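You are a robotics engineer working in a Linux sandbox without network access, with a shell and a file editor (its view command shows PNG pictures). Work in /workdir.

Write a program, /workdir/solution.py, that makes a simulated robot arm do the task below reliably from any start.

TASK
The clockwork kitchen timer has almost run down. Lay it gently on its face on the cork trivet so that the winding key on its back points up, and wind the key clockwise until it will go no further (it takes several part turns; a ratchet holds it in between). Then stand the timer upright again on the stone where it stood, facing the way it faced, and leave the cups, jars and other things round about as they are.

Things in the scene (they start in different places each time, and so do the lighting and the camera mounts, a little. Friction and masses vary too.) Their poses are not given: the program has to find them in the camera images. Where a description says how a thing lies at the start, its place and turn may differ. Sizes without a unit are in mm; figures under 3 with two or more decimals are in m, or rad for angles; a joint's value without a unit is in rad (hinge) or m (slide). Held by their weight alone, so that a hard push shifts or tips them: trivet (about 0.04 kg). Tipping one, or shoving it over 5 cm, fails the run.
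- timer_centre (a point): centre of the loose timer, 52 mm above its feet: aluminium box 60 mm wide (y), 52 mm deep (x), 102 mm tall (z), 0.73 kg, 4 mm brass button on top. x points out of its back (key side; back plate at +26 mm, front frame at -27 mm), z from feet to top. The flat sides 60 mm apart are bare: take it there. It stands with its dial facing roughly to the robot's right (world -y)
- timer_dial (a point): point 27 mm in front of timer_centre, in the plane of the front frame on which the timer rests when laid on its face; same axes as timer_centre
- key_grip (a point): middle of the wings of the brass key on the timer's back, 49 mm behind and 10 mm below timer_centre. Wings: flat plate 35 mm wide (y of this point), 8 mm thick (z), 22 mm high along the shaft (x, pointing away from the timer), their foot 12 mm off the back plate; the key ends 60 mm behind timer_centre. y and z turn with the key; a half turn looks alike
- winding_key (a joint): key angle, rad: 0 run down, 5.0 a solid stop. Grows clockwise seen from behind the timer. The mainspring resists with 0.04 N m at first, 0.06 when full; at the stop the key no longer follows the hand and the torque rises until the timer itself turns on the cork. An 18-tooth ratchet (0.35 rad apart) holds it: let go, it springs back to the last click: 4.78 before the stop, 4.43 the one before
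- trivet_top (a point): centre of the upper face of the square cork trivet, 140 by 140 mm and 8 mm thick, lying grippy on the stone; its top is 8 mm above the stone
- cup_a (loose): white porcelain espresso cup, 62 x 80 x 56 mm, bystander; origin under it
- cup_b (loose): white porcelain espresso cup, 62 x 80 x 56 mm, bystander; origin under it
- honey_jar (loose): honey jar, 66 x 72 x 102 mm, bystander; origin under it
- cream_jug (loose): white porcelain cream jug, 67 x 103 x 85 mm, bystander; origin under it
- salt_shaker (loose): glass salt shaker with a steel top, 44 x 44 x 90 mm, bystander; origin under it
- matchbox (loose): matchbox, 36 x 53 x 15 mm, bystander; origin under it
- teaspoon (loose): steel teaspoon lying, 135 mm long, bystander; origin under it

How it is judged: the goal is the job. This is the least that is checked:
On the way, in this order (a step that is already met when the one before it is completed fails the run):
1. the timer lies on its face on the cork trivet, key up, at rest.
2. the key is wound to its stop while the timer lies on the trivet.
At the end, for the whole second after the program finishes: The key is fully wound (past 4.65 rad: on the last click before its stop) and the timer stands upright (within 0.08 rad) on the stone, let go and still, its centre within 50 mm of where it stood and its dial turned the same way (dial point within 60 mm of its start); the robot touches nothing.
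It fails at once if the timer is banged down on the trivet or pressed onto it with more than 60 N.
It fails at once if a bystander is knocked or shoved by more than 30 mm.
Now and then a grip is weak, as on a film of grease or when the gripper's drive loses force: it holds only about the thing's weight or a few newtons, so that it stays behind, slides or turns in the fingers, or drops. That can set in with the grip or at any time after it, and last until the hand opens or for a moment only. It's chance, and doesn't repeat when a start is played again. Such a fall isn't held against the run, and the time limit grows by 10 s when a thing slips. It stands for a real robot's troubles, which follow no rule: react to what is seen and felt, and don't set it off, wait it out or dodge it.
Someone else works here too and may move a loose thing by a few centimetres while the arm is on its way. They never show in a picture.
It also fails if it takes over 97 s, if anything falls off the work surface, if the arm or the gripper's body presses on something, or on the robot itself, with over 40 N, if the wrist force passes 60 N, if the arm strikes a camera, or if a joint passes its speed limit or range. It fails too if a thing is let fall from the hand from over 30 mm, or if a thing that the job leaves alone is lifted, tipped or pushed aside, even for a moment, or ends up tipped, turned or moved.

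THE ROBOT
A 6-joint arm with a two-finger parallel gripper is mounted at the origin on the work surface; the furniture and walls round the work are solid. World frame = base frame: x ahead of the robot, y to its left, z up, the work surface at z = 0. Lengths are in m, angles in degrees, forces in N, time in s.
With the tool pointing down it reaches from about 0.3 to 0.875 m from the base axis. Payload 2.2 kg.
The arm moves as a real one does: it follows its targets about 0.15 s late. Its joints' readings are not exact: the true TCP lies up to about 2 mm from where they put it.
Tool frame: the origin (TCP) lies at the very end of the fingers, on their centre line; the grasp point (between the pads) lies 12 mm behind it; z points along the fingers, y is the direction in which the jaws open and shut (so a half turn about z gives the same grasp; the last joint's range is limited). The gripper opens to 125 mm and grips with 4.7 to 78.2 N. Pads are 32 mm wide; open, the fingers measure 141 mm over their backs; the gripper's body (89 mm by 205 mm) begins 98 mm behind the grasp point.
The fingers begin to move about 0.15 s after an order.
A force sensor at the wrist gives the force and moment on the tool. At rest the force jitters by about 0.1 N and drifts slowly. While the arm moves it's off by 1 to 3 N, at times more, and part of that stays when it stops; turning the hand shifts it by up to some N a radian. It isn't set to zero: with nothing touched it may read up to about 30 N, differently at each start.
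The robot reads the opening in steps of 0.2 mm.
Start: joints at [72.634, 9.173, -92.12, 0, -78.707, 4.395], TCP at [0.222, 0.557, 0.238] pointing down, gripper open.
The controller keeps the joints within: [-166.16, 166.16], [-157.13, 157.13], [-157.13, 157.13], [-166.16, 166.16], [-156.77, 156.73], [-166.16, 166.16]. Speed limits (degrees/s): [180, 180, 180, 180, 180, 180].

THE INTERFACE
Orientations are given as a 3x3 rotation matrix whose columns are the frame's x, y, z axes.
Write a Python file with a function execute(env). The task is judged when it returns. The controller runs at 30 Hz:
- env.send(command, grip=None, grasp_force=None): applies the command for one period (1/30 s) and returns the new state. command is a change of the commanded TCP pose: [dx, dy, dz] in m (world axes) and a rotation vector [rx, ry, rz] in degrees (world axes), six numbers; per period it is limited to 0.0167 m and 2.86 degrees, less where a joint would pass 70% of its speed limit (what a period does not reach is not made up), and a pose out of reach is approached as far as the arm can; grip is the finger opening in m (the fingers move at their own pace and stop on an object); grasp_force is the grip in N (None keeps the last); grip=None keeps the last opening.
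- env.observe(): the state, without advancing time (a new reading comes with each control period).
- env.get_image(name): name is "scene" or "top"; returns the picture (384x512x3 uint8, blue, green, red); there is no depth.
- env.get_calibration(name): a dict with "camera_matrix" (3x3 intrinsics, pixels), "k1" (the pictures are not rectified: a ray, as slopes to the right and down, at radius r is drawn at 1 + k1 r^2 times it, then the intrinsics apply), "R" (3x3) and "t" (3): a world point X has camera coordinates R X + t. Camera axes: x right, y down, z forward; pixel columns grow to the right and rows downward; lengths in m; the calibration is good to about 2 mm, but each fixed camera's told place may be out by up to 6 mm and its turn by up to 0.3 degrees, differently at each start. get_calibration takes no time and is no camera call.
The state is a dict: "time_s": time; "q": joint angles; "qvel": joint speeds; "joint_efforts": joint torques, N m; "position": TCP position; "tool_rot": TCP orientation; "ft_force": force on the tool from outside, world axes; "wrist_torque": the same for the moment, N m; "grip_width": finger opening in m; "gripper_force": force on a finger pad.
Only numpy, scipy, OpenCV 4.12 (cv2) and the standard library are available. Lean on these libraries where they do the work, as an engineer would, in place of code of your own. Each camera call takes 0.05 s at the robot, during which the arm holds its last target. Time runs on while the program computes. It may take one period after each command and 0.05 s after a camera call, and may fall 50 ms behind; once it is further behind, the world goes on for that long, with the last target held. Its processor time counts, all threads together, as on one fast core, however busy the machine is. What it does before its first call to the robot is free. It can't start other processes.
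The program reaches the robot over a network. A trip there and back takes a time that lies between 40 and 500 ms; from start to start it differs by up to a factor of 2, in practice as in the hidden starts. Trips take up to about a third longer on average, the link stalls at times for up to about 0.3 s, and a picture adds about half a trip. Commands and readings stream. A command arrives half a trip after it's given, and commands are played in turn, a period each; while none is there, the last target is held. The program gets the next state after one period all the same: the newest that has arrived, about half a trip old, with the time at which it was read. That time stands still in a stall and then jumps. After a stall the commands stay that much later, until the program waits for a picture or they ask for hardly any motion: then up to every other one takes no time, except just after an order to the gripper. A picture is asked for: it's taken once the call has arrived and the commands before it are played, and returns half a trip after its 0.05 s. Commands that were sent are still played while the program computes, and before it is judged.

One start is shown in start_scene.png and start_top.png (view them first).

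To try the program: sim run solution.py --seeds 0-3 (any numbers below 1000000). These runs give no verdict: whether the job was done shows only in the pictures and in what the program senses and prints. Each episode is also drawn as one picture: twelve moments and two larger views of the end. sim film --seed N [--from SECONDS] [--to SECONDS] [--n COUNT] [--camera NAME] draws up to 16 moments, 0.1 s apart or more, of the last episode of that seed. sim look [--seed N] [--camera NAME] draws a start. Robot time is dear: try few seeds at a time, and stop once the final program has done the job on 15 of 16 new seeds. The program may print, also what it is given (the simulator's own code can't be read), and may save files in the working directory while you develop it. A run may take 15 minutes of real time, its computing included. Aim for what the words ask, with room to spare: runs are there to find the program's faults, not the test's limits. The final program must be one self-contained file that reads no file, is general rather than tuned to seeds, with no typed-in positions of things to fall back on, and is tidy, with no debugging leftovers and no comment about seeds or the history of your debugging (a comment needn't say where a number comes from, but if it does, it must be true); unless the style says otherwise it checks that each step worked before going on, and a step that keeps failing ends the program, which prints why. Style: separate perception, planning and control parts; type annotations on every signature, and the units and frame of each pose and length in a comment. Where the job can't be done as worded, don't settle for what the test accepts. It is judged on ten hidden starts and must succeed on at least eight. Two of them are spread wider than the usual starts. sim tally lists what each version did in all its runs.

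View /workdir/start_scene.png

View /workdir/start_top.png

```bash
cd /workdir; ls -la; sim --help; sim run --help; sim look --help; sim film --help; nproc; python3 -c "import cv2,scipy,numpy;print(cv2.__version__,scipy.__version__,numpy.__version__)"
```

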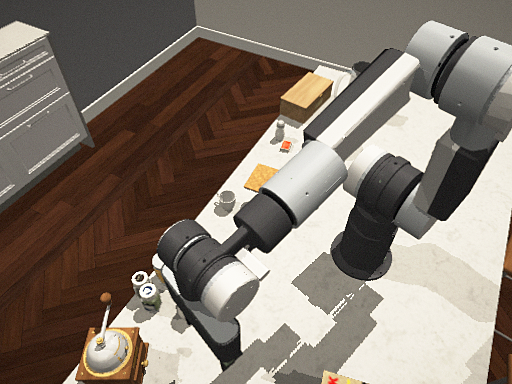

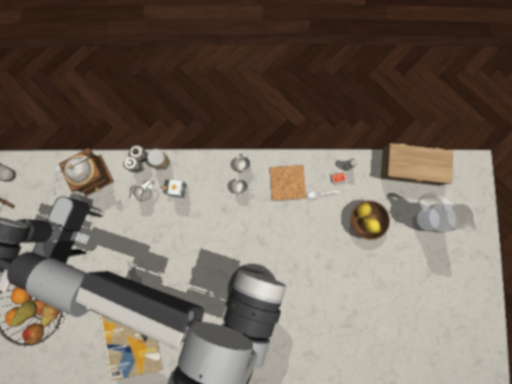

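```text
total 584
drwxr-xr-x  3 agent agent   4096 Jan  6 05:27 .
drwxr-xr-x 23 root  root    4096 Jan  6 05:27 ..
drwxr-xr-x  2 agent agent   4096 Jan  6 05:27 pics
-rw-r--r--  1 agent agent 367393 Jan  1  1970 start_scene.png
-rw-r--r--  1 agent agent 214339 Jan  1  1970 start_top.png
usage: sim [-h] {run,look,film,tally} ...

positional arguments:
  {run,look,film,tally}

options:
  -h, --help            show this help message and exit
usage: sim run [-h] [--seeds SEEDS] [--film] program

positional arguments:
  program

options:
  -h, --help     show this help message and exit
  --seeds SEEDS
  --film
usage: sim look [-h] [--seed SEED] [--camera CAMERA]

options:
  -h, --help       show this help message and exit
  --seed SEED
  --camera CAMERA
usage: sim film [-h] [--seed SEED] [--from START] [--to STOP] [--n N]
                [--camera CAMERA]

options:
  -h, --help       show this help message and exit
  --seed SEED
  --from START
  --to STOP
  --n N
  --camera CAMERA
4
4.12.0 1.16.1 2.3.5
```

```bash
cd /workdir; for s in 0 1 2 3; do sim look --seed $s; done; sim look --seed 0 --camera top; ls -la pics; sim tally; which sim
```

```text
picture: /workdir/pics/look_1.png
picture: /workdir/pics/look_2.png
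picture: /workdir/pics/look_3.png
picture: /workdir/pics/look_4.png
picture: /workdir/pics/look_5.png
total 1632
drwxr-xr-x 2 agent agent   4096 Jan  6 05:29 .
drwxr-xr-x 3 agent agent   4096 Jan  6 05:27 ..
-rw-r--r-- 1 agent agent 355728 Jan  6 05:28 look_1.png
-rw-r--r-- 1 agent agent 363562 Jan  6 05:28 look_2.png
-rw-r--r-- 1 agent agent 363626 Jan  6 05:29 look_3.png
-rw-r--r-- 1 agent agent 362443 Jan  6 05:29 look_4.png
-rw-r--r-- 1 agent agent 212922 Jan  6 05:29 look_5.png
no runs yet
/bin/sim
```

```bash
cd /workdir; python3 -c "
import cv2,numpy as np
ims=[cv2.imread(f'pics/look_{i}.png') for i in range(1,5)]
print(ims[0].shape)
cv2.imwrite('m.png',np.vstack([np.hstack(ims[:2]),np.hstack(ims[2:])]))
a=cv2.imread('start_top.png'); cv2.imwrite('z.png',cv2.resize(a[130:240,100:380],None,fx=5,fy=5,interpolation=cv2.INTER_CUBIC))
"
```

View /workdir/m.png

View /workdir/z.png

```text
(384, 512, 3)
```

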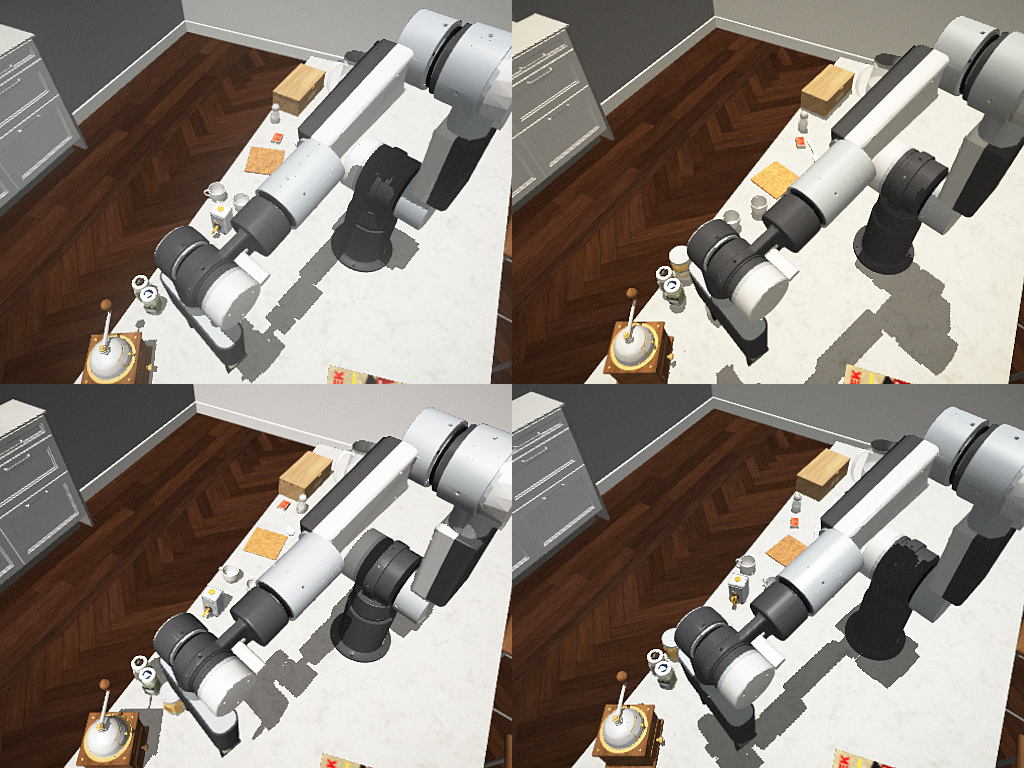

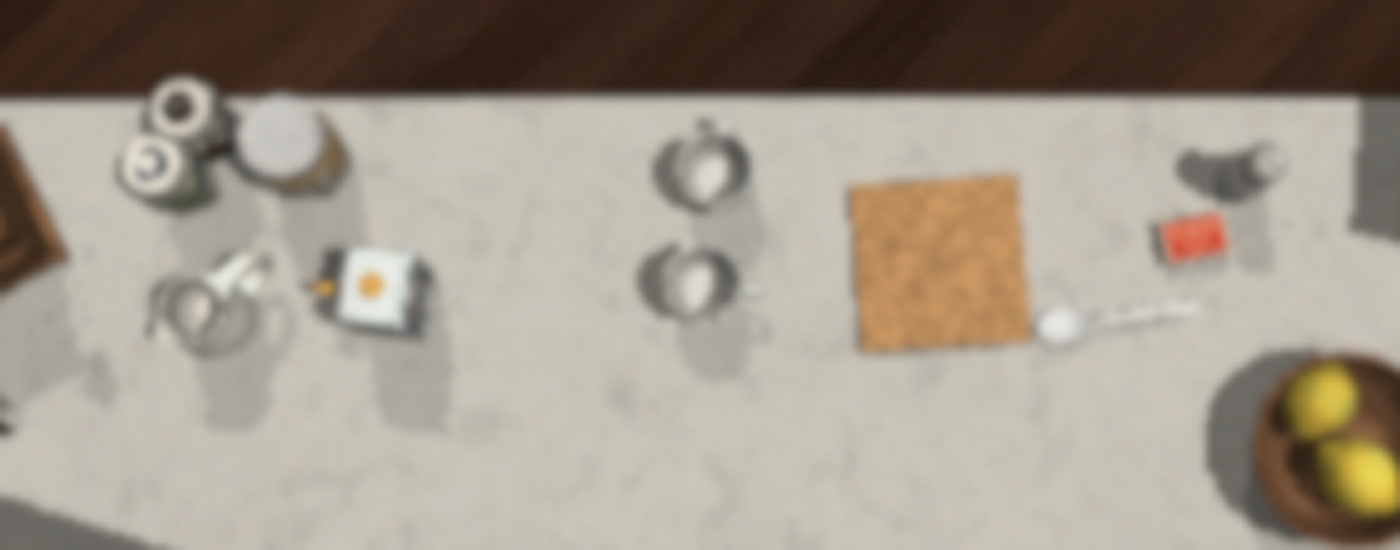

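```bash
mkdir -p /workdir/dev; cd /workdir; cat > dev/probe1.py <<'E'
import numpy as np, cv2, pickle, os, time
from scipy.spatial.transform import Rotation as Rot
def execute(env):
    log=[]; ims=[]
    cal={n:env.get_calibration(n) for n in('scene','top')}
    for n,c in cal.items():
        print(n,c, -np.array(c['R']).T@np.array(c['t']))
    s=env.observe(); print(s)
    P=np.array(s['position']); R=np.array(s['tool_rot'])
    def go(p,r,T,grip=None):
        nonlocal P,R
        n=int(T*30); p=np.array(p); rv=Rot.from_matrix(r@R.T).as_rotvec(degrees=True); dp=p-P
        u=np.linspace(0,1,n+1); u=u*u*(3-2*u)
        for d in np.diff(u):
            log.append(env.send(np.r_[dp*d,rv*d],grip))
        P,R=p,r
        for i in range(25): log.append(env.send(np.zeros(6)))
        print(round(log[-1]['time_s'],2),np.round(log[-1]['q'],1),np.round(log[-1]['position']-P,4),np.round(log[-1]['ft_force'],2),np.round(log[-1]['wrist_torque'],3))
    def snap():
        t0=env.observe()['time_s']
        a=env.get_image('scene');b=env.get_image('top');ims.append((a,b,env.observe()));print('img',t0,env.observe()['time_s'])
    snap()
    R0=R.copy()
    D=np.array([[0,1,0],[1,0,0],[0,0,-1.]])
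    if np.trace(D.T@R0)<1: D=D@np.diag([-1,-1,1])
    print(D)
    go([0.3,0.5,0.35],R0,1.5)
    go([0.4,0.1,0.35],D,2.5); snap()
    go([0.35,-0.3,0.35],D,2.5); snap()
    rx=lambda a:Rot.from_euler('x',a,degrees=True).as_matrix()
    rz=lambda a:Rot.from_euler('z',a,degrees=True).as_matrix()
    go([0.5,-0.1,0.25],rx(50)@D,2.5); snap()
    go([0.5,0.0,0.25],D,1.5,0.03); snap()
    go([0.5,0.0,0.25],rz(60)@D,1.5)
    go([0.5,0.0,0.25],rz(-60)@D,3)
    go([0.5,0.3,0.25],rx(-40)@D,2.5,0.1); snap()
    k=0
    while os.path.exists(f'/workdir/dev/p1_{k}.pkl'):k+=1
    pickle.dump((cal,log,ims),open(f'/workdir/dev/p1_{k}.pkl','wb'))
E
time sim run dev/probe1.py --seeds 0; ls dev pics
```

```text
seed 0: ran (27.85 s)
  peaks (forces smoothed over 0.04 s; joint_speed as a share of its limit): {'wrist_N': 3.3, 'joint_speed': 0.33}
  printed:
    scene {'camera_matrix': array([[395.98666902,   0.        , 256.26190839],
           [  0.        , 395.98666902, 195.32622563],
           [  0.        ,   0.        ,   1.        ]]), 'k1': 0.024601234137817153, 'R': array([[-0.90143935, -0.43261803, -0.01577107],
           [-0.32568273,  0.70171986, -0.63365605],
           [ 0.28519791, -0.56606614, -0.77345412]]), 't': array([0.3397484 , 0.16130107, 1.31943892])} [-0.01750567  0.78068282  1.12809306]
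    top {'camera_matrix': array([[338.6066249 ,   0.        , 249.75363799],
           [  0.        , 338.6066249 , 187.15612727],
           [  0.        ,   0.        ,   1.        ]]), 'k1': -0.04146235061377354, 'R': array([[ 0.00263195, -0.99999441,  0.00206044],
           [-0.98977058, -0.00289895, -0.14263871],
           [ 0.14264389, -0.00166395, -0.98977268]]), 't': array([0.02532538, 0.4167077 , 1.31784231])} [0.22439621 0.02872607 1.36375078]
    {'time_s': 0.0, 'q': array([ 72.63715629,   9.52708671, -92.68810878,   0.1335475 ,
           -78.69075083,   4.39189546]), 'qvel': array([ 0.02158193,  0.35067075, -0.74264014,  0.11681311, -0.17224768,
           -0.01580389]), 'joint_efforts': array([ 1.53919004e-02, -3.97227589e+01,  2.99223296e+01, -1.80844174e+00,
           -1.29868383e-01,  7.57840245e-03]), 'position': array([0.21986763, 0.55223338, 0.22941543]), 'tool_rot': array([[ 0.37102055,  0.92859903, -0.00689965],
           [ 0.92848785, -0.37108318, -0.01440803],
           [-0.01593963, -0.00106056, -0.99987239]]), 'ft_force': array([  3.7797292 ,   7.31012802, -12.24736577]), 'wrist_torque': array([ 0.1837373 , -0.22755695, -0.07815981]), 'gripper_force': 0.0, 'grip_width': 0.12509499999999998}
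    img 0.0 0.375
    [[ 0.  1.  0.]
     [ 1.  0.  0.]
     [ 0.  0. -1.]]
    2.7 [ 63.6   6.1 -82.8  -0.  -91.2  -4.7] [0.0025 0.005  0.0089] [  3.79   7.46 -12.91] [ 0.139 -0.222 -0.083]
    6.03 [  20.2  -19.1 -105.7    0.8  -93.   -69.8] [0.0024 0.0051 0.0088] [  1.25   7.23 -12.37] [ 0.141 -0.139 -0.072]
    img 6.0333 6.4583
    9.78 [ -34.8  -11.9  -99.9    0.8  -92.4 -124.9] [0.0026 0.0052 0.0091] [  1.14   7.13 -12.46] [ 0.133 -0.133 -0.068]
    img 9.7833 10.1833
    13.49 [ -35.8   20.   -88.6   40.3 -103.1 -127.9] [0.0027 0.0049 0.0092] [ 0.92  5.01 -6.88] [-1.374 -0.051 -0.067]
    img 13.4917 13.9167
    16.24 [   5.1   -5.2 -104.6    0.9  -80.5  -85.1] [0.0025 0.0046 0.0091] [  1.03   7.16 -12.36] [ 0.133 -0.131 -0.078]
    img 16.2417 16.6
    18.96 [   5.4   -4.4 -103.9    0.6  -81.2 -144.7] [0.0026 0.005  0.009 ] [ -4.17   2.5  -12.25] [ 0.103  0.041 -0.049]
    22.79 [   5.6   -6.  -105.4    0.3  -79.8  -24.5] [0.0025 0.005  0.0091] [  7.82   5.07 -12.47] [ 0.006 -0.258 -0.08 ]
    26.11 [  50.8   31.9  -73.3  -24.4 -105.5  -39.3] [0.0027 0.0047 0.0093] [  1.3    5.12 -16.35] [ 1.425 -0.164 -0.036]
    img 26.1083 26.5083
seed 0 drawn, picture: /workdir/pics/film_1_0.png
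1 run
dev:
p1_0.pkl
probe1.py

pics:
film_1_0.png
look_1.png
look_2.png
look_3.png
look_4.png
look_5.png

real	0m24.894s
user	0m0.023s
sys	0m0.004s
```

```bash
cd /workdir; python3 -c "
import cv2,numpy as np,pickle
cal,log,ims=pickle.load(open('dev/p1_0.pkl','rb'))
cv2.imwrite('m.png',np.vstack([np.hstack([ims[i][0],ims[i][1]]) for i in (1,2,3,5)]))
a,b,_=ims[2]
cv2.imwrite('z.png',np.vstack([cv2.resize(a[100:300,120:320],None,fx=6,fy=6,interpolation=cv2.INTER_CUBIC),cv2.resize(b[140:220,120:320],None,fx=6,fy=6,interpolation=cv2.INTER_CUBIC)]))
np.set_printoptions(precision=4,suppress=True,linewidth=200)
for s in log[:80:2]: print(round(s['time_s'],3),s['position'],s['ft_force'],s['wrist_torque'])
"
```

View /workdir/m.png

View /workdir/z.png

View /workdir/pics/film_1_0.png

```text
0.4 [0.2199 0.5521 0.2292] [  3.5736   7.1111 -12.3526] [ 0.1667 -0.2299 -0.0731]
0.458 [0.2198 0.5519 0.229 ] [  3.7398   6.8017 -12.9058] [ 0.1529 -0.2244 -0.0875]
0.542 [0.2199 0.5521 0.2293] [  3.7005   7.1693 -12.6889] [ 0.1647 -0.2352 -0.0751]
0.6 [0.2198 0.552  0.2292] [  3.6112   6.9679 -12.7693] [ 0.1657 -0.2266 -0.0879]
0.667 [0.2199 0.5518 0.2299] [  3.0015   7.368  -13.8459] [ 0.1494 -0.1648 -0.0845]
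0.717 [0.2211 0.5519 0.2327] [  2.4601   6.6473 -13.7398] [ 0.1651 -0.1668 -0.0764]
0.792 [0.2244 0.5524 0.2393] [  3.091    7.975  -13.3128] [ 0.1937 -0.2199 -0.08  ]
0.875 [0.2286 0.5515 0.2469] [  3.6682   7.0761 -12.9127] [ 0.1536 -0.2222 -0.0914]
0.925 [0.2311 0.5505 0.2511] [  3.5756   7.1557 -13.3232] [ 0.1701 -0.2125 -0.0787]
1.008 [0.2356 0.5477 0.2581] [  4.0074   7.6612 -13.4224] [ 0.1464 -0.1824 -0.074 ]
1.075 [0.24   0.5451 0.2648] [  3.4914   8.2114 -12.627 ] [ 0.1436 -0.1995 -0.0815]
1.125 [0.2436 0.5431 0.2703] [  3.4929   7.8725 -12.8637] [ 0.1432 -0.209  -0.0673]
1.192 [0.2487 0.5401 0.2779] [  3.9662   7.1607 -12.7058] [ 0.146  -0.2139 -0.0831]
1.275 [0.2552 0.536  0.2877] [  3.134    7.1974 -12.6125] [ 0.1364 -0.2165 -0.0766]
1.317 [0.2585 0.5339 0.2927] [  2.5076   7.2088 -13.0848] [ 0.1482 -0.2181 -0.0854]
1.392 [0.2645 0.5301 0.3017] [  3.7113   8.0525 -12.9395] [ 0.1422 -0.2171 -0.0797]
1.45 [0.2691 0.5271 0.3086] [  3.7174   6.1792 -12.551 ] [ 0.1308 -0.221  -0.077 ]
1.542 [0.2762 0.5225 0.3192] [  3.4727   8.0623 -12.4881] [ 0.118  -0.2215 -0.0763]
1.592 [0.2798 0.5201 0.3247] [  3.5217   7.9315 -11.9016] [ 0.1414 -0.2288 -0.0799]
1.667 [0.2851 0.5168 0.3325] [  4.5078   6.6019 -12.2336] [ 0.1258 -0.222  -0.0716]
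1.742 [0.2898 0.5137 0.3396] [  4.1419   7.4171 -12.1217] [ 0.1236 -0.2348 -0.0808]
1.808 [0.2935 0.5113 0.3451] [  3.8362   7.5243 -12.7341] [ 0.1229 -0.2464 -0.0737]
1.875 [0.2964 0.5093 0.3496] [  4.0212   7.0898 -12.2473] [ 0.1351 -0.2231 -0.0804]
1.942 [0.2989 0.5076 0.3533] [  4.8375   7.0235 -12.491 ] [ 0.1293 -0.2317 -0.079 ]
2.008 [0.3008 0.5064 0.3561] [  4.3775   6.8472 -12.1788] [ 0.1156 -0.2376 -0.0656]
2.067 [0.3018 0.5058 0.3577] [  4.1939   6.7783 -12.4318] [ 0.114  -0.2441 -0.0768]
2.142 [0.3022 0.5053 0.3584] [  3.7546   7.4346 -12.4796] [ 0.1326 -0.2345 -0.0696]
2.208 [0.3022 0.5051 0.3585] [  3.3306   7.3114 -12.6914] [ 0.1452 -0.2137 -0.074 ]
2.267 [0.3022 0.505  0.3585] [  3.6227   7.2421 -12.6264] [ 0.1329 -0.2133 -0.078 ]
2.342 [0.3022 0.505  0.3587] [  3.7686   7.4265 -12.7335] [ 0.1399 -0.2114 -0.0727]
2.408 [0.3023 0.505  0.3587] [  3.7904   7.3015 -12.9086] [ 0.1386 -0.2139 -0.0704]
2.475 [0.3023 0.5051 0.3588] [  3.6015   7.2664 -12.9586] [ 0.1399 -0.2154 -0.0837]
2.525 [0.3024 0.5051 0.3589] [  3.5527   7.2009 -12.7309] [ 0.1431 -0.2173 -0.0815]
2.608 [0.3025 0.505  0.3589] [  3.821    7.2559 -12.8502] [ 0.1435 -0.2134 -0.0781]
2.675 [0.3025 0.505  0.3589] [  3.7519   7.351  -12.9012] [ 0.1422 -0.2189 -0.077 ]
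2.733 [0.3025 0.505  0.359 ] [  3.7127   7.4088 -12.9774] [ 0.148  -0.214  -0.0882]
2.792 [0.3025 0.505  0.359 ] [  3.8054   7.4565 -12.8951] [ 0.1392 -0.2283 -0.0771]
2.875 [0.3025 0.505  0.3591] [  3.7341   7.1835 -12.8803] [ 0.1351 -0.2124 -0.074 ]
2.942 [0.3026 0.5049 0.3592] [  3.9375   7.6456 -12.9893] [ 0.1567 -0.2048 -0.0702]
3.008 [0.3031 0.5045 0.3599] [  3.1911   7.4537 -12.3818] [ 0.2106 -0.2104 -0.0844]
```

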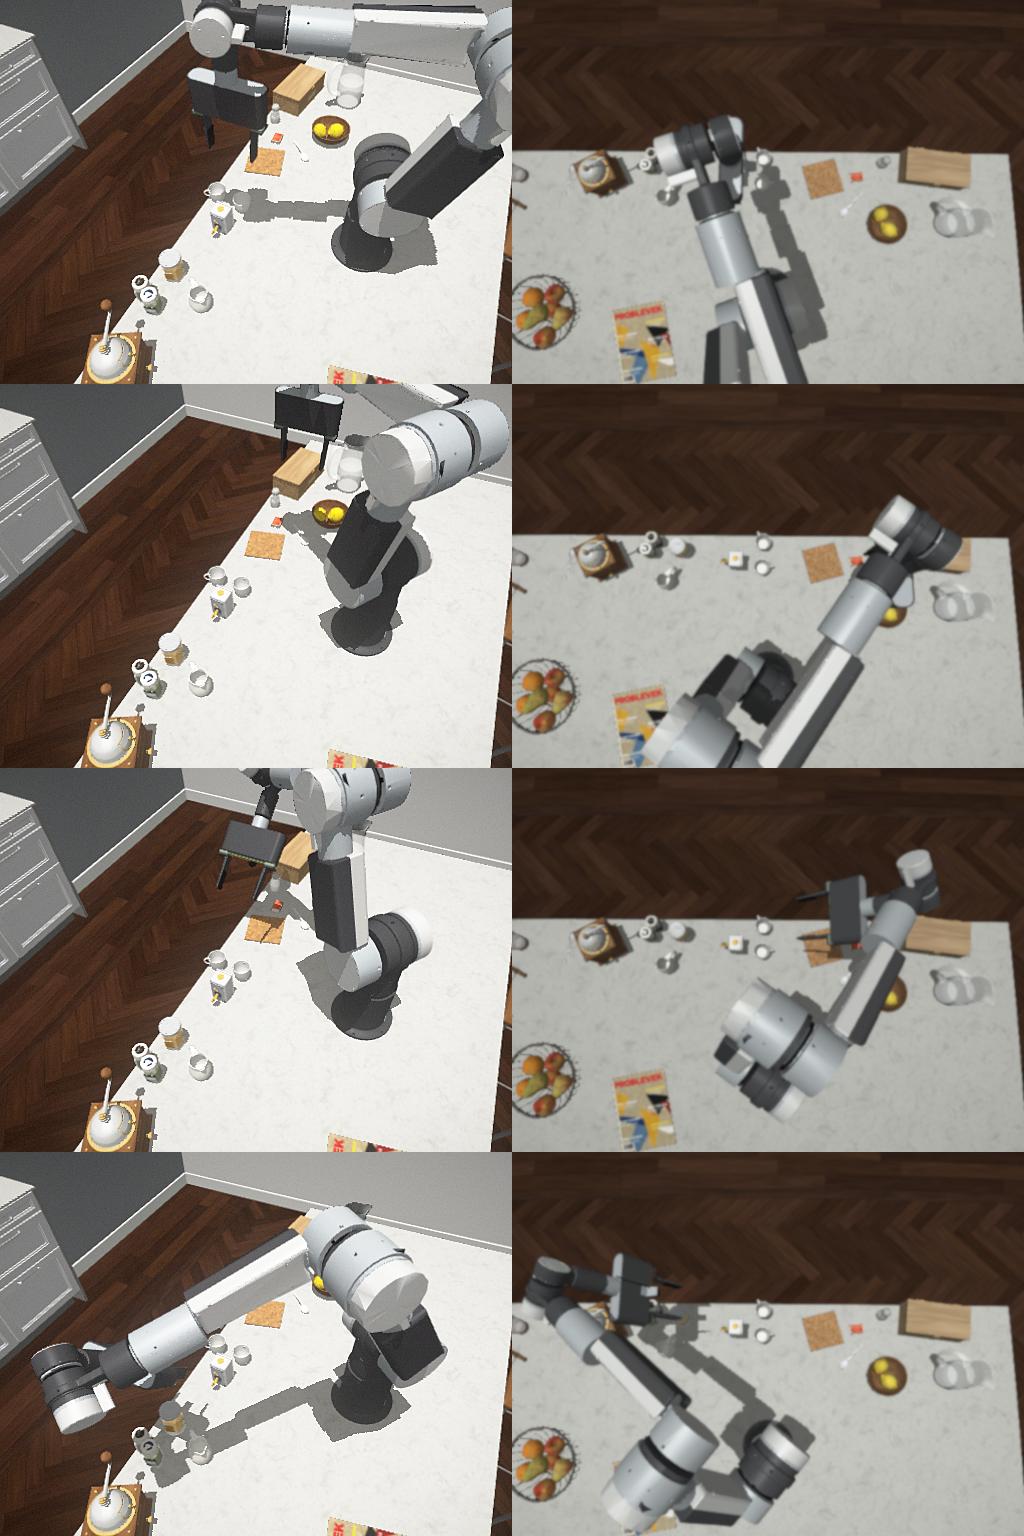

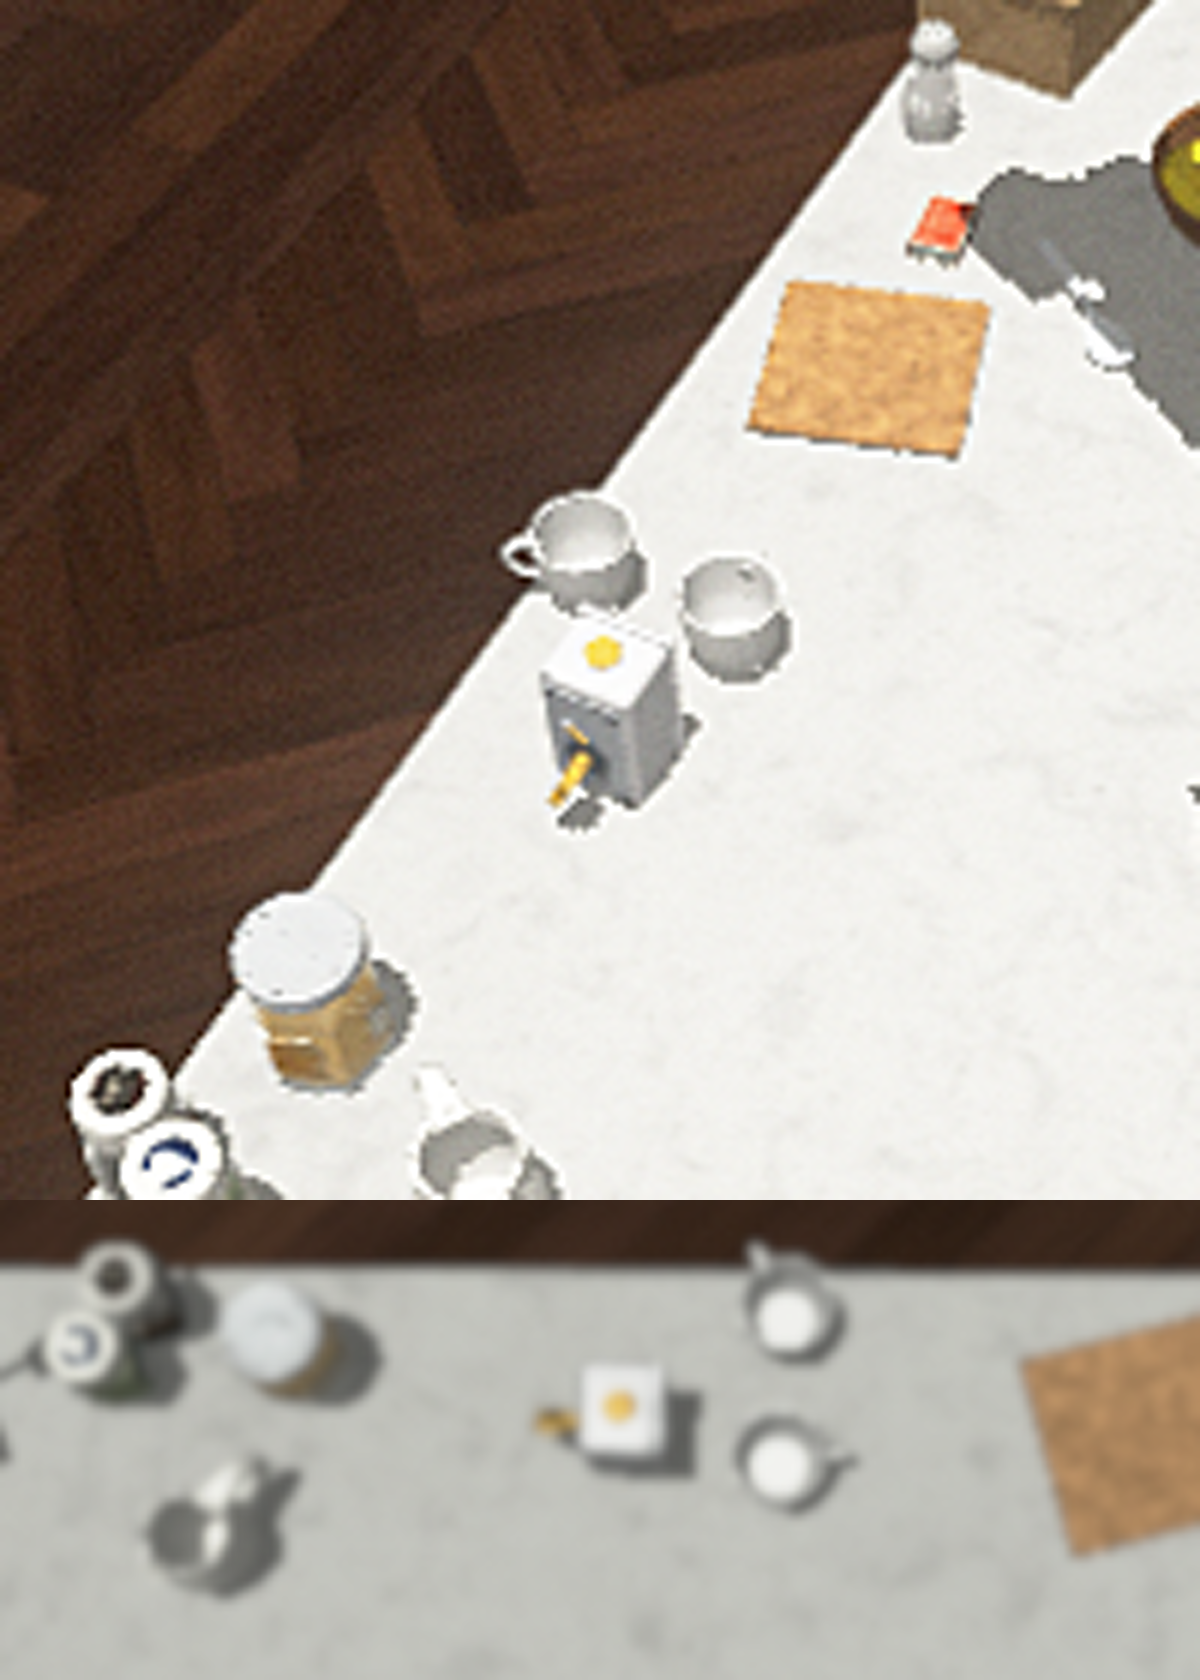

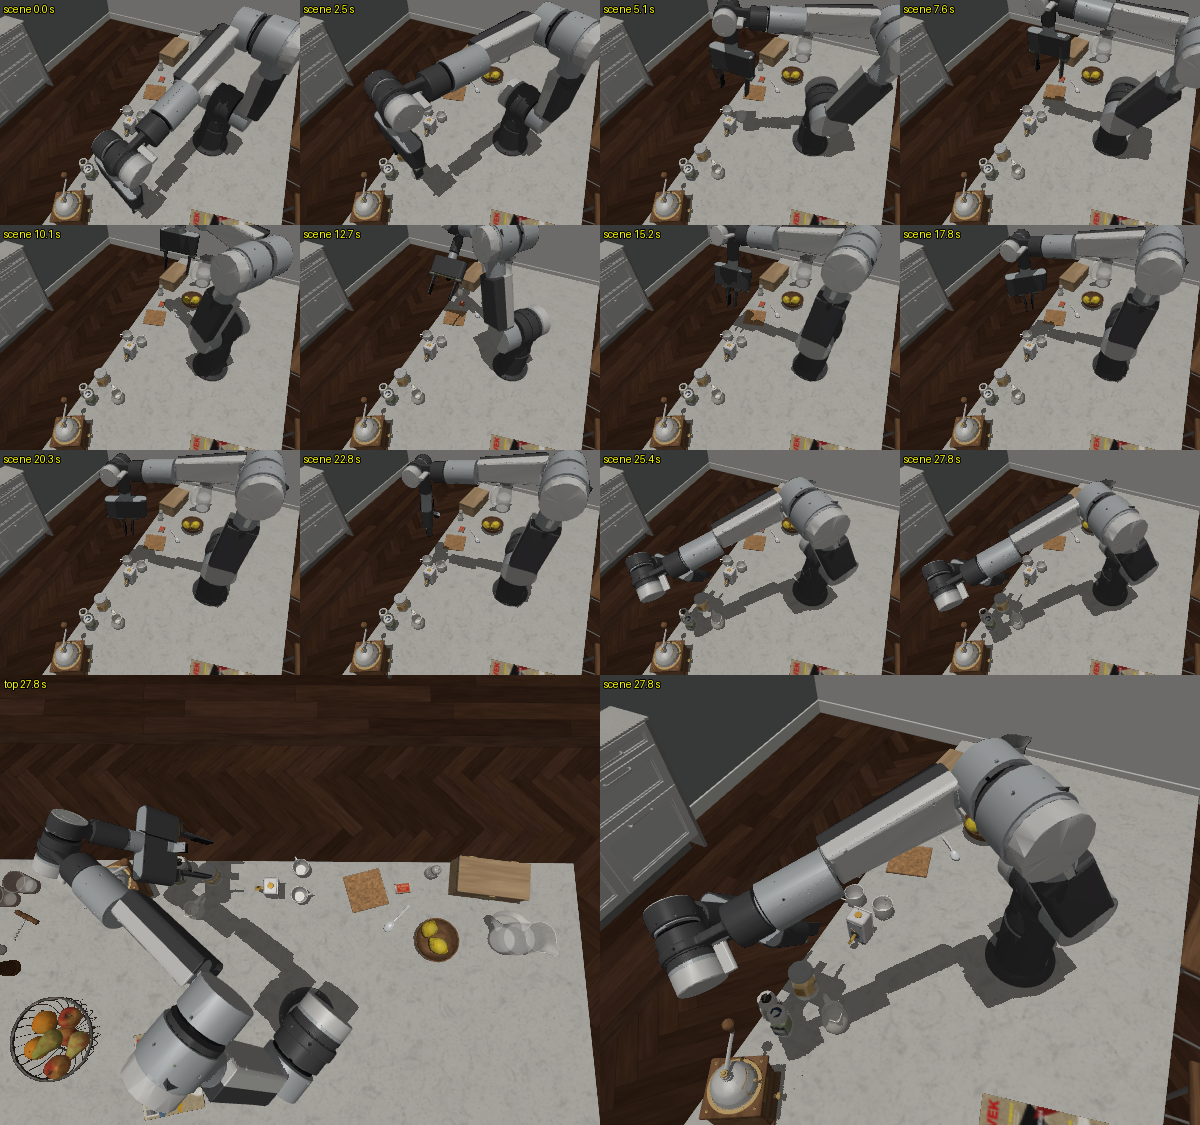

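```bash
cd /workdir; cat > dev/kin.py <<'E'
import numpy as np,pickle
from scipy.spatial.transform import Rotation as Rot
from scipy.optimize import least_squares
np.set_printoptions(precision=4,suppress=True,linewidth=200)
cal,log,ims=pickle.load(open('dev/p1_0.pkl','rb'))
Q=np.radians([s['q'] for s in log]);P=np.array([s['position'] for s in log]);R=np.array([s['tool_rot'] for s in log])
import itertools
best=[]
E=np.eye(3)
for sg in itertools.product([1,-1],repeat=5):
  for a4,a6 in itertools.product([0,2],[0,2]):
    ax=[E[2],sg[0]*E[1],sg[1]*E[1],sg[2]*E[a4],sg[3]*E[1],sg[4]*E[a6]]
    r=Rot.identity(len(Q[::10]))
    for i in range(6): r=r*Rot.from_rotvec(Q[::10,i:i+1]*ax[i])
    M=r.inv()*Rot.from_matrix(R[::10]); e=(M*M.mean().inv()).magnitude().max()
    best.append((e,sg,a4,a6,M.mean().as_matrix(),ax))
best.sort(key=lambda x:x[0])
for b in best[:3]:print(b[:5])
ax=best[0][5]
r=Rot.identity(len(Q));A=[np.tile(E,(len(Q),1,1))[:,:,2:]]
for i in range(6):
    r=r*Rot.from_rotvec(Q[:,i:i+1]*ax[i]);A.append(r.as_matrix())
A=np.concatenate(A,2).reshape(-1,19)
x=np.linalg.lstsq(A,P.ravel(),rcond=1e-6)[0];print(x[0],x[1:].reshape(6,3),np.abs(A@x-P.ravel()).max())
F=np.array([s['ft_force'] for s in log]);T=np.array([s['wrist_torque'] for s in log])
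A=np.concatenate([R,np.tile(E,(len(Q),1,1))],2).reshape(-1,6)
x=np.linalg.lstsq(A,F.ravel(),rcond=None)[0];print('F',x,(A@x-F.ravel()).reshape(-1,3).std(0))
G=np.cross(np.transpose(R,(0,2,1)),[0,0,-1.]).transpose(0,2,1)
A=np.concatenate([R,G],2).reshape(-1,6)
x=np.linalg.lstsq(A,T.ravel(),rcond=None)[0];print('T',x,(A@x-T.ravel()).reshape(-1,3).std(0))
res=(T.ravel()-A@x).reshape(-1,3)
for i in range(500,660,3):print(round(log[i]['time_s'],2),round(log[i]['q'][5],1),T[i],res[i],log[i]['joint_efforts'][5])
t=np.array([s['time_s'] for s in log]);print(np.histogram(np.diff(t),bins=[0,.001,.03,.04,.06,.1,.2,1]))
print([ (round(s['time_s'],2),round(s['grip_width'],4)) for s in log[390:440]])
E
python3 dev/kin.py; for s in 1 2 3 4 5 6 7 8 9 10 11 12; do sim look --seed $s --camera top; done
```

```text
(np.float64(7.710225471818282e-16), (1, -1, 1, -1, 1), 2, 2, array([[-1., -0., -0.],
       [ 0., -1.,  0.],
       [-0., -0.,  1.]]))
(np.float64(0.5682732083436967), (1, -1, 1, 1, -1), 2, 2, array([[ 0.9995,  0.    ,  0.0331],
       [-0.    , -1.    ,  0.    ],
       [ 0.0331, -0.    , -0.9995]]))
(np.float64(0.5747278422176735), (1, 1, -1, 1, 1), 2, 2, array([[-0.9988,  0.0104, -0.0488],
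       [-0.0212, -0.974 ,  0.2254],
       [-0.0452,  0.2262,  0.973 ]]))
0.16978000000000093 [[ 0.      0.0053  0.1698]
 [ 0.      0.0053  0.4041]
 [ 0.      0.0053  0.2722]
 [-0.     -0.0309  0.2722]
 [ 0.     -0.0309  0.1967]
 [ 0.     -0.      0.1967]] 8.881784197001252e-16
F [  6.8725  -1.3566   0.3673   2.427    0.2775 -12.1487] [0.5362 0.6854 0.5605]
T [-0.0405  0.1584  0.073  -0.0271 -0.093   2.0125] [0.045  0.0219 0.0119]
18.65 -144.7 [ 0.1006  0.0507 -0.0443] [-0.0889 -0.017   0.0292] -0.15145920589979123
18.76 -144.7 [ 0.1025  0.0556 -0.0531] [-0.087  -0.0122  0.0204] -0.126713653945109
18.86 -144.7 [ 0.1034  0.0568 -0.0483] [-0.086  -0.0109  0.0252] -0.15153077353475058
18.96 -144.7 [ 0.1035  0.0406 -0.0488] [-0.086  -0.0273  0.0246] -0.17743025116032793
19.06 -144.7 [ 0.0995  0.0505 -0.0514] [-0.0899 -0.0173  0.0221] -0.14342654702046798
19.15 -144.7 [ 0.0928  0.0538 -0.0469] [-0.0967 -0.014   0.0266] -0.02293329615320634
19.26 -144.5 [ 0.1008  0.0479 -0.0415] [-0.0891 -0.0188  0.032 ] 0.19008883334026974
19.36 -143.6 [ 0.0962  0.0607 -0.0448] [-0.0952 -0.0028  0.0287] 0.16122788421622097
19.46 -142.1 [ 0.0997  0.0441 -0.0523] [-0.0939 -0.0139  0.0213] 0.16862713687041705
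19.55 -140.1 [ 0.1178  0.0456 -0.0397] [-0.0786 -0.0052  0.034 ] 0.1831521709056466
19.64 -137.7 [ 0.1271  0.0277 -0.048 ] [-0.0723 -0.0138  0.0258] 0.17607097329253288
19.75 -134.2 [ 0.1282  0.022  -0.0525] [-0.0743 -0.0075  0.0213] 0.1630496646735536
19.86 -130.1 [ 0.1284  0.0122 -0.0451] [-0.0756 -0.0027  0.0287] 0.20101245999337886
19.96 -125.9 [ 0.1592 -0.0119 -0.05  ] [-0.0456 -0.0131  0.0237] 0.16228780947975552
20.06 -121.2 [ 0.1408 -0.0152 -0.06  ] [-0.0637 -0.0003  0.0137] 0.18527242994320756
20.16 -116.2 [ 0.148  -0.0366 -0.0558] [-0.0545 -0.0038  0.0178] 0.17594110472678773
20.23 -112.3 [ 0.1524 -0.0378 -0.0571] [-0.0475  0.0086  0.0166] 0.1727452843867097
20.35 -105.9 [ 0.1536 -0.0709 -0.0583] [-0.0401 -0.0028  0.0154] 0.17909200531254144
20.45 -100.2 [ 0.1632 -0.0814 -0.0758] [-0.0229  0.0053 -0.0022] 0.2052644934625208
20.56 -93.8 [ 0.1525 -0.1027 -0.0629] [-0.0231  0.0037  0.0106] 0.19111638955091997
20.64 -88.9 [ 0.1459 -0.1353 -0.0734] [-0.0199 -0.0145  0.0002] 0.18951387359096306
20.76 -81.9 [ 0.1421 -0.1456 -0.0698] [-0.0075 -0.0059  0.0037] 0.20585076541982572
20.86 -75.9 [ 0.1288 -0.1646 -0.0697] [-0.0047 -0.0105  0.0039] 0.1659617904455411
20.96 -70.0 [ 0.1204 -0.1718 -0.0783] [ 0.0044 -0.0049 -0.0048] 0.17656930450173836
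21.06 -64.3 [ 0.1062 -0.2039 -0.0905] [ 0.0088 -0.0263 -0.0168] 0.19717570099720189
21.15 -59.1 [ 0.1005 -0.2042 -0.0904] [ 0.019  -0.0184 -0.0168] 0.14485897477763648
21.26 -53.3 [ 0.0791 -0.2185 -0.0785] [ 0.0165 -0.0255 -0.005 ] 0.1864980051157938
21.34 -49.1 [ 0.0723 -0.2476 -0.0878] [ 0.024  -0.0505 -0.0142] 0.183330644914075
21.45 -43.9 [ 0.0612 -0.2355 -0.0818] [ 0.0305 -0.0349 -0.0082] 0.14251652474722895
21.56 -39.3 [ 0.047  -0.2618 -0.0871] [ 0.0323 -0.0594 -0.0136] 0.15231486950449938
21.66 -35.4 [ 0.0429 -0.2498 -0.0868] [ 0.0417 -0.0467 -0.0132] 0.13116820274003832
21.76 -32.1 [ 0.0216 -0.2518 -0.1022] [ 0.0319 -0.0489 -0.0287] 0.1415847729570642
21.86 -29.3 [ 0.0057 -0.2562 -0.0834] [ 0.0256 -0.0541 -0.0098] 0.13522843646951443
21.96 -27.2 [ 0.0088 -0.2568 -0.0836] [ 0.0361 -0.0555 -0.01  ] 0.13752543618670865
22.05 -25.8 [-0.0052 -0.2771 -0.0873] [ 0.0268 -0.0774 -0.0138] 0.1513720391846989
22.15 -25.0 [-0.0026 -0.2691 -0.0851] [ 0.032  -0.07   -0.0116] 0.14210881557096014
22.15 -25.0 [-0.0026 -0.2691 -0.0851] [ 0.032  -0.07   -0.0116] 0.14210881557096014
22.36 -24.5 [-0.0037 -0.2712 -0.0869] [ 0.0321 -0.0726 -0.0134] 0.1509790633074457
22.45 -24.5 [ 0.0066 -0.2683 -0.0818] [ 0.0426 -0.0701 -0.0083] 0.1556362650247807
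22.55 -24.5 [ 0.0002 -0.2738 -0.0842] [ 0.0361 -0.0755 -0.0107] 0.15299780884342745
22.66 -24.5 [-0.0061 -0.2665 -0.082 ] [ 0.0298 -0.0685 -0.0085] 0.12682427336077143
22.75 -24.5 [-0.0074 -0.2629 -0.0934] [ 0.0285 -0.0648 -0.0199] 0.17628919852756644
22.86 -24.5 [ 0.0044 -0.2622 -0.0883] [ 0.0404 -0.0641 -0.0148] 0.17107834750938097
22.93 -24.5 [-0.0036 -0.2689 -0.0867] [ 0.0323 -0.0708 -0.0132] 0.13314518267578546
23.05 -24.5 [-0.0313 -0.2713 -0.0862] [ 0.0013 -0.0733 -0.013 ] 0.15151629984680987
23.16 -24.4 [-0.0454 -0.2636 -0.0896] [-0.0254 -0.0603 -0.0172] 0.12918735909333082
23.26 -24.3 [ 0.0378 -0.277  -0.0774] [ 0.036  -0.0583 -0.0061] 0.1645254068738318
23.34 -24.2 [-0.0036 -0.295  -0.0855] [-0.0303 -0.0639 -0.0156] 0.1532418174248665
23.44 -24.0 [ 0.052  -0.3043 -0.0871] [-0.0154 -0.053  -0.0193] 0.17905708264163828
23.54 -23.8 [ 0.0967 -0.3367 -0.0753] [-0.0223 -0.0616 -0.0101] 0.15337963436145455
23.65 -23.6 [ 0.173  -0.3411 -0.0715] [-0.0134 -0.0388 -0.0096] 0.174360001229362
23.76 -23.6 [ 0.2505 -0.3737 -0.053 ] [-0.0134 -0.0442  0.0052] 0.1482859278064156
23.85 -23.6 [ 0.3302 -0.4022 -0.0588] [-0.0062 -0.0513 -0.0037] -0.1351298316942969
23.96 -23.8 [ 0.4343 -0.4118 -0.0626] [ 0.0054 -0.0393 -0.0113] -0.12398555848490286
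(array([ 21, 197, 323, 173,   2,   1,   7]), array([0.   , 0.001, 0.03 , 0.04 , 0.06 , 0.1  , 0.2  , 1.   ]))
[(14.62, 0.0309), (14.64, 0.0305), (14.67, 0.0303), (14.7, 0.0301), (14.75, 0.0301), (14.78, 0.0299), (14.82, 0.0299), (14.84, 0.0299), (14.86, 0.0299), (14.9, 0.0299), (14.95, 0.0299), (14.97, 0.0299), (15.02, 0.0299), (15.03, 0.0299), (15.08, 0.0299), (15.09, 0.0299), (15.12, 0.0299), (15.18, 0.0299), (15.22, 0.0299), (15.23, 0.0299), (15.28, 0.0299), (15.32, 0.0299), (15.35, 0.0299), (15.38, 0.0299), (15.42, 0.0299), (15.45, 0.0299), (15.48, 0.0299), (15.52, 0.0299), (15.55, 0.0299), (15.57, 0.0299), (15.62, 0.0299), (15.64, 0.0299), (15.68, 0.0299), (15.72, 0.0299), (15.74, 0.0299), (15.77, 0.0299), (15.82, 0.0299), (15.85, 0.0299), (15.88, 0.0299), (15.92, 0.0299), (15.94, 0.0299), (15.97, 0.0299), (16.02, 0.0299), (16.04, 0.0299), (16.07, 0.0299), (16.11, 0.0299), (16.15, 0.0299), (16.18, 0.0299), (16.21, 0.0299), (16.24, 0.0299)]
picture: /workdir/pics/look_6.png
picture: /workdir/pics/look_7.png
picture: /workdir/pics/look_8.png
picture: /workdir/pics/look_9.png
picture: /workdir/pics/look_10.png
picture: /workdir/pics/look_11.png
picture: /workdir/pics/look_12.png
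picture: /workdir/pics/look_13.png
picture: /workdir/pics/look_14.png
picture: /workdir/pics/look_15.png
picture: /workdir/pics/look_16.png
picture: /workdir/pics/look_17.png
```

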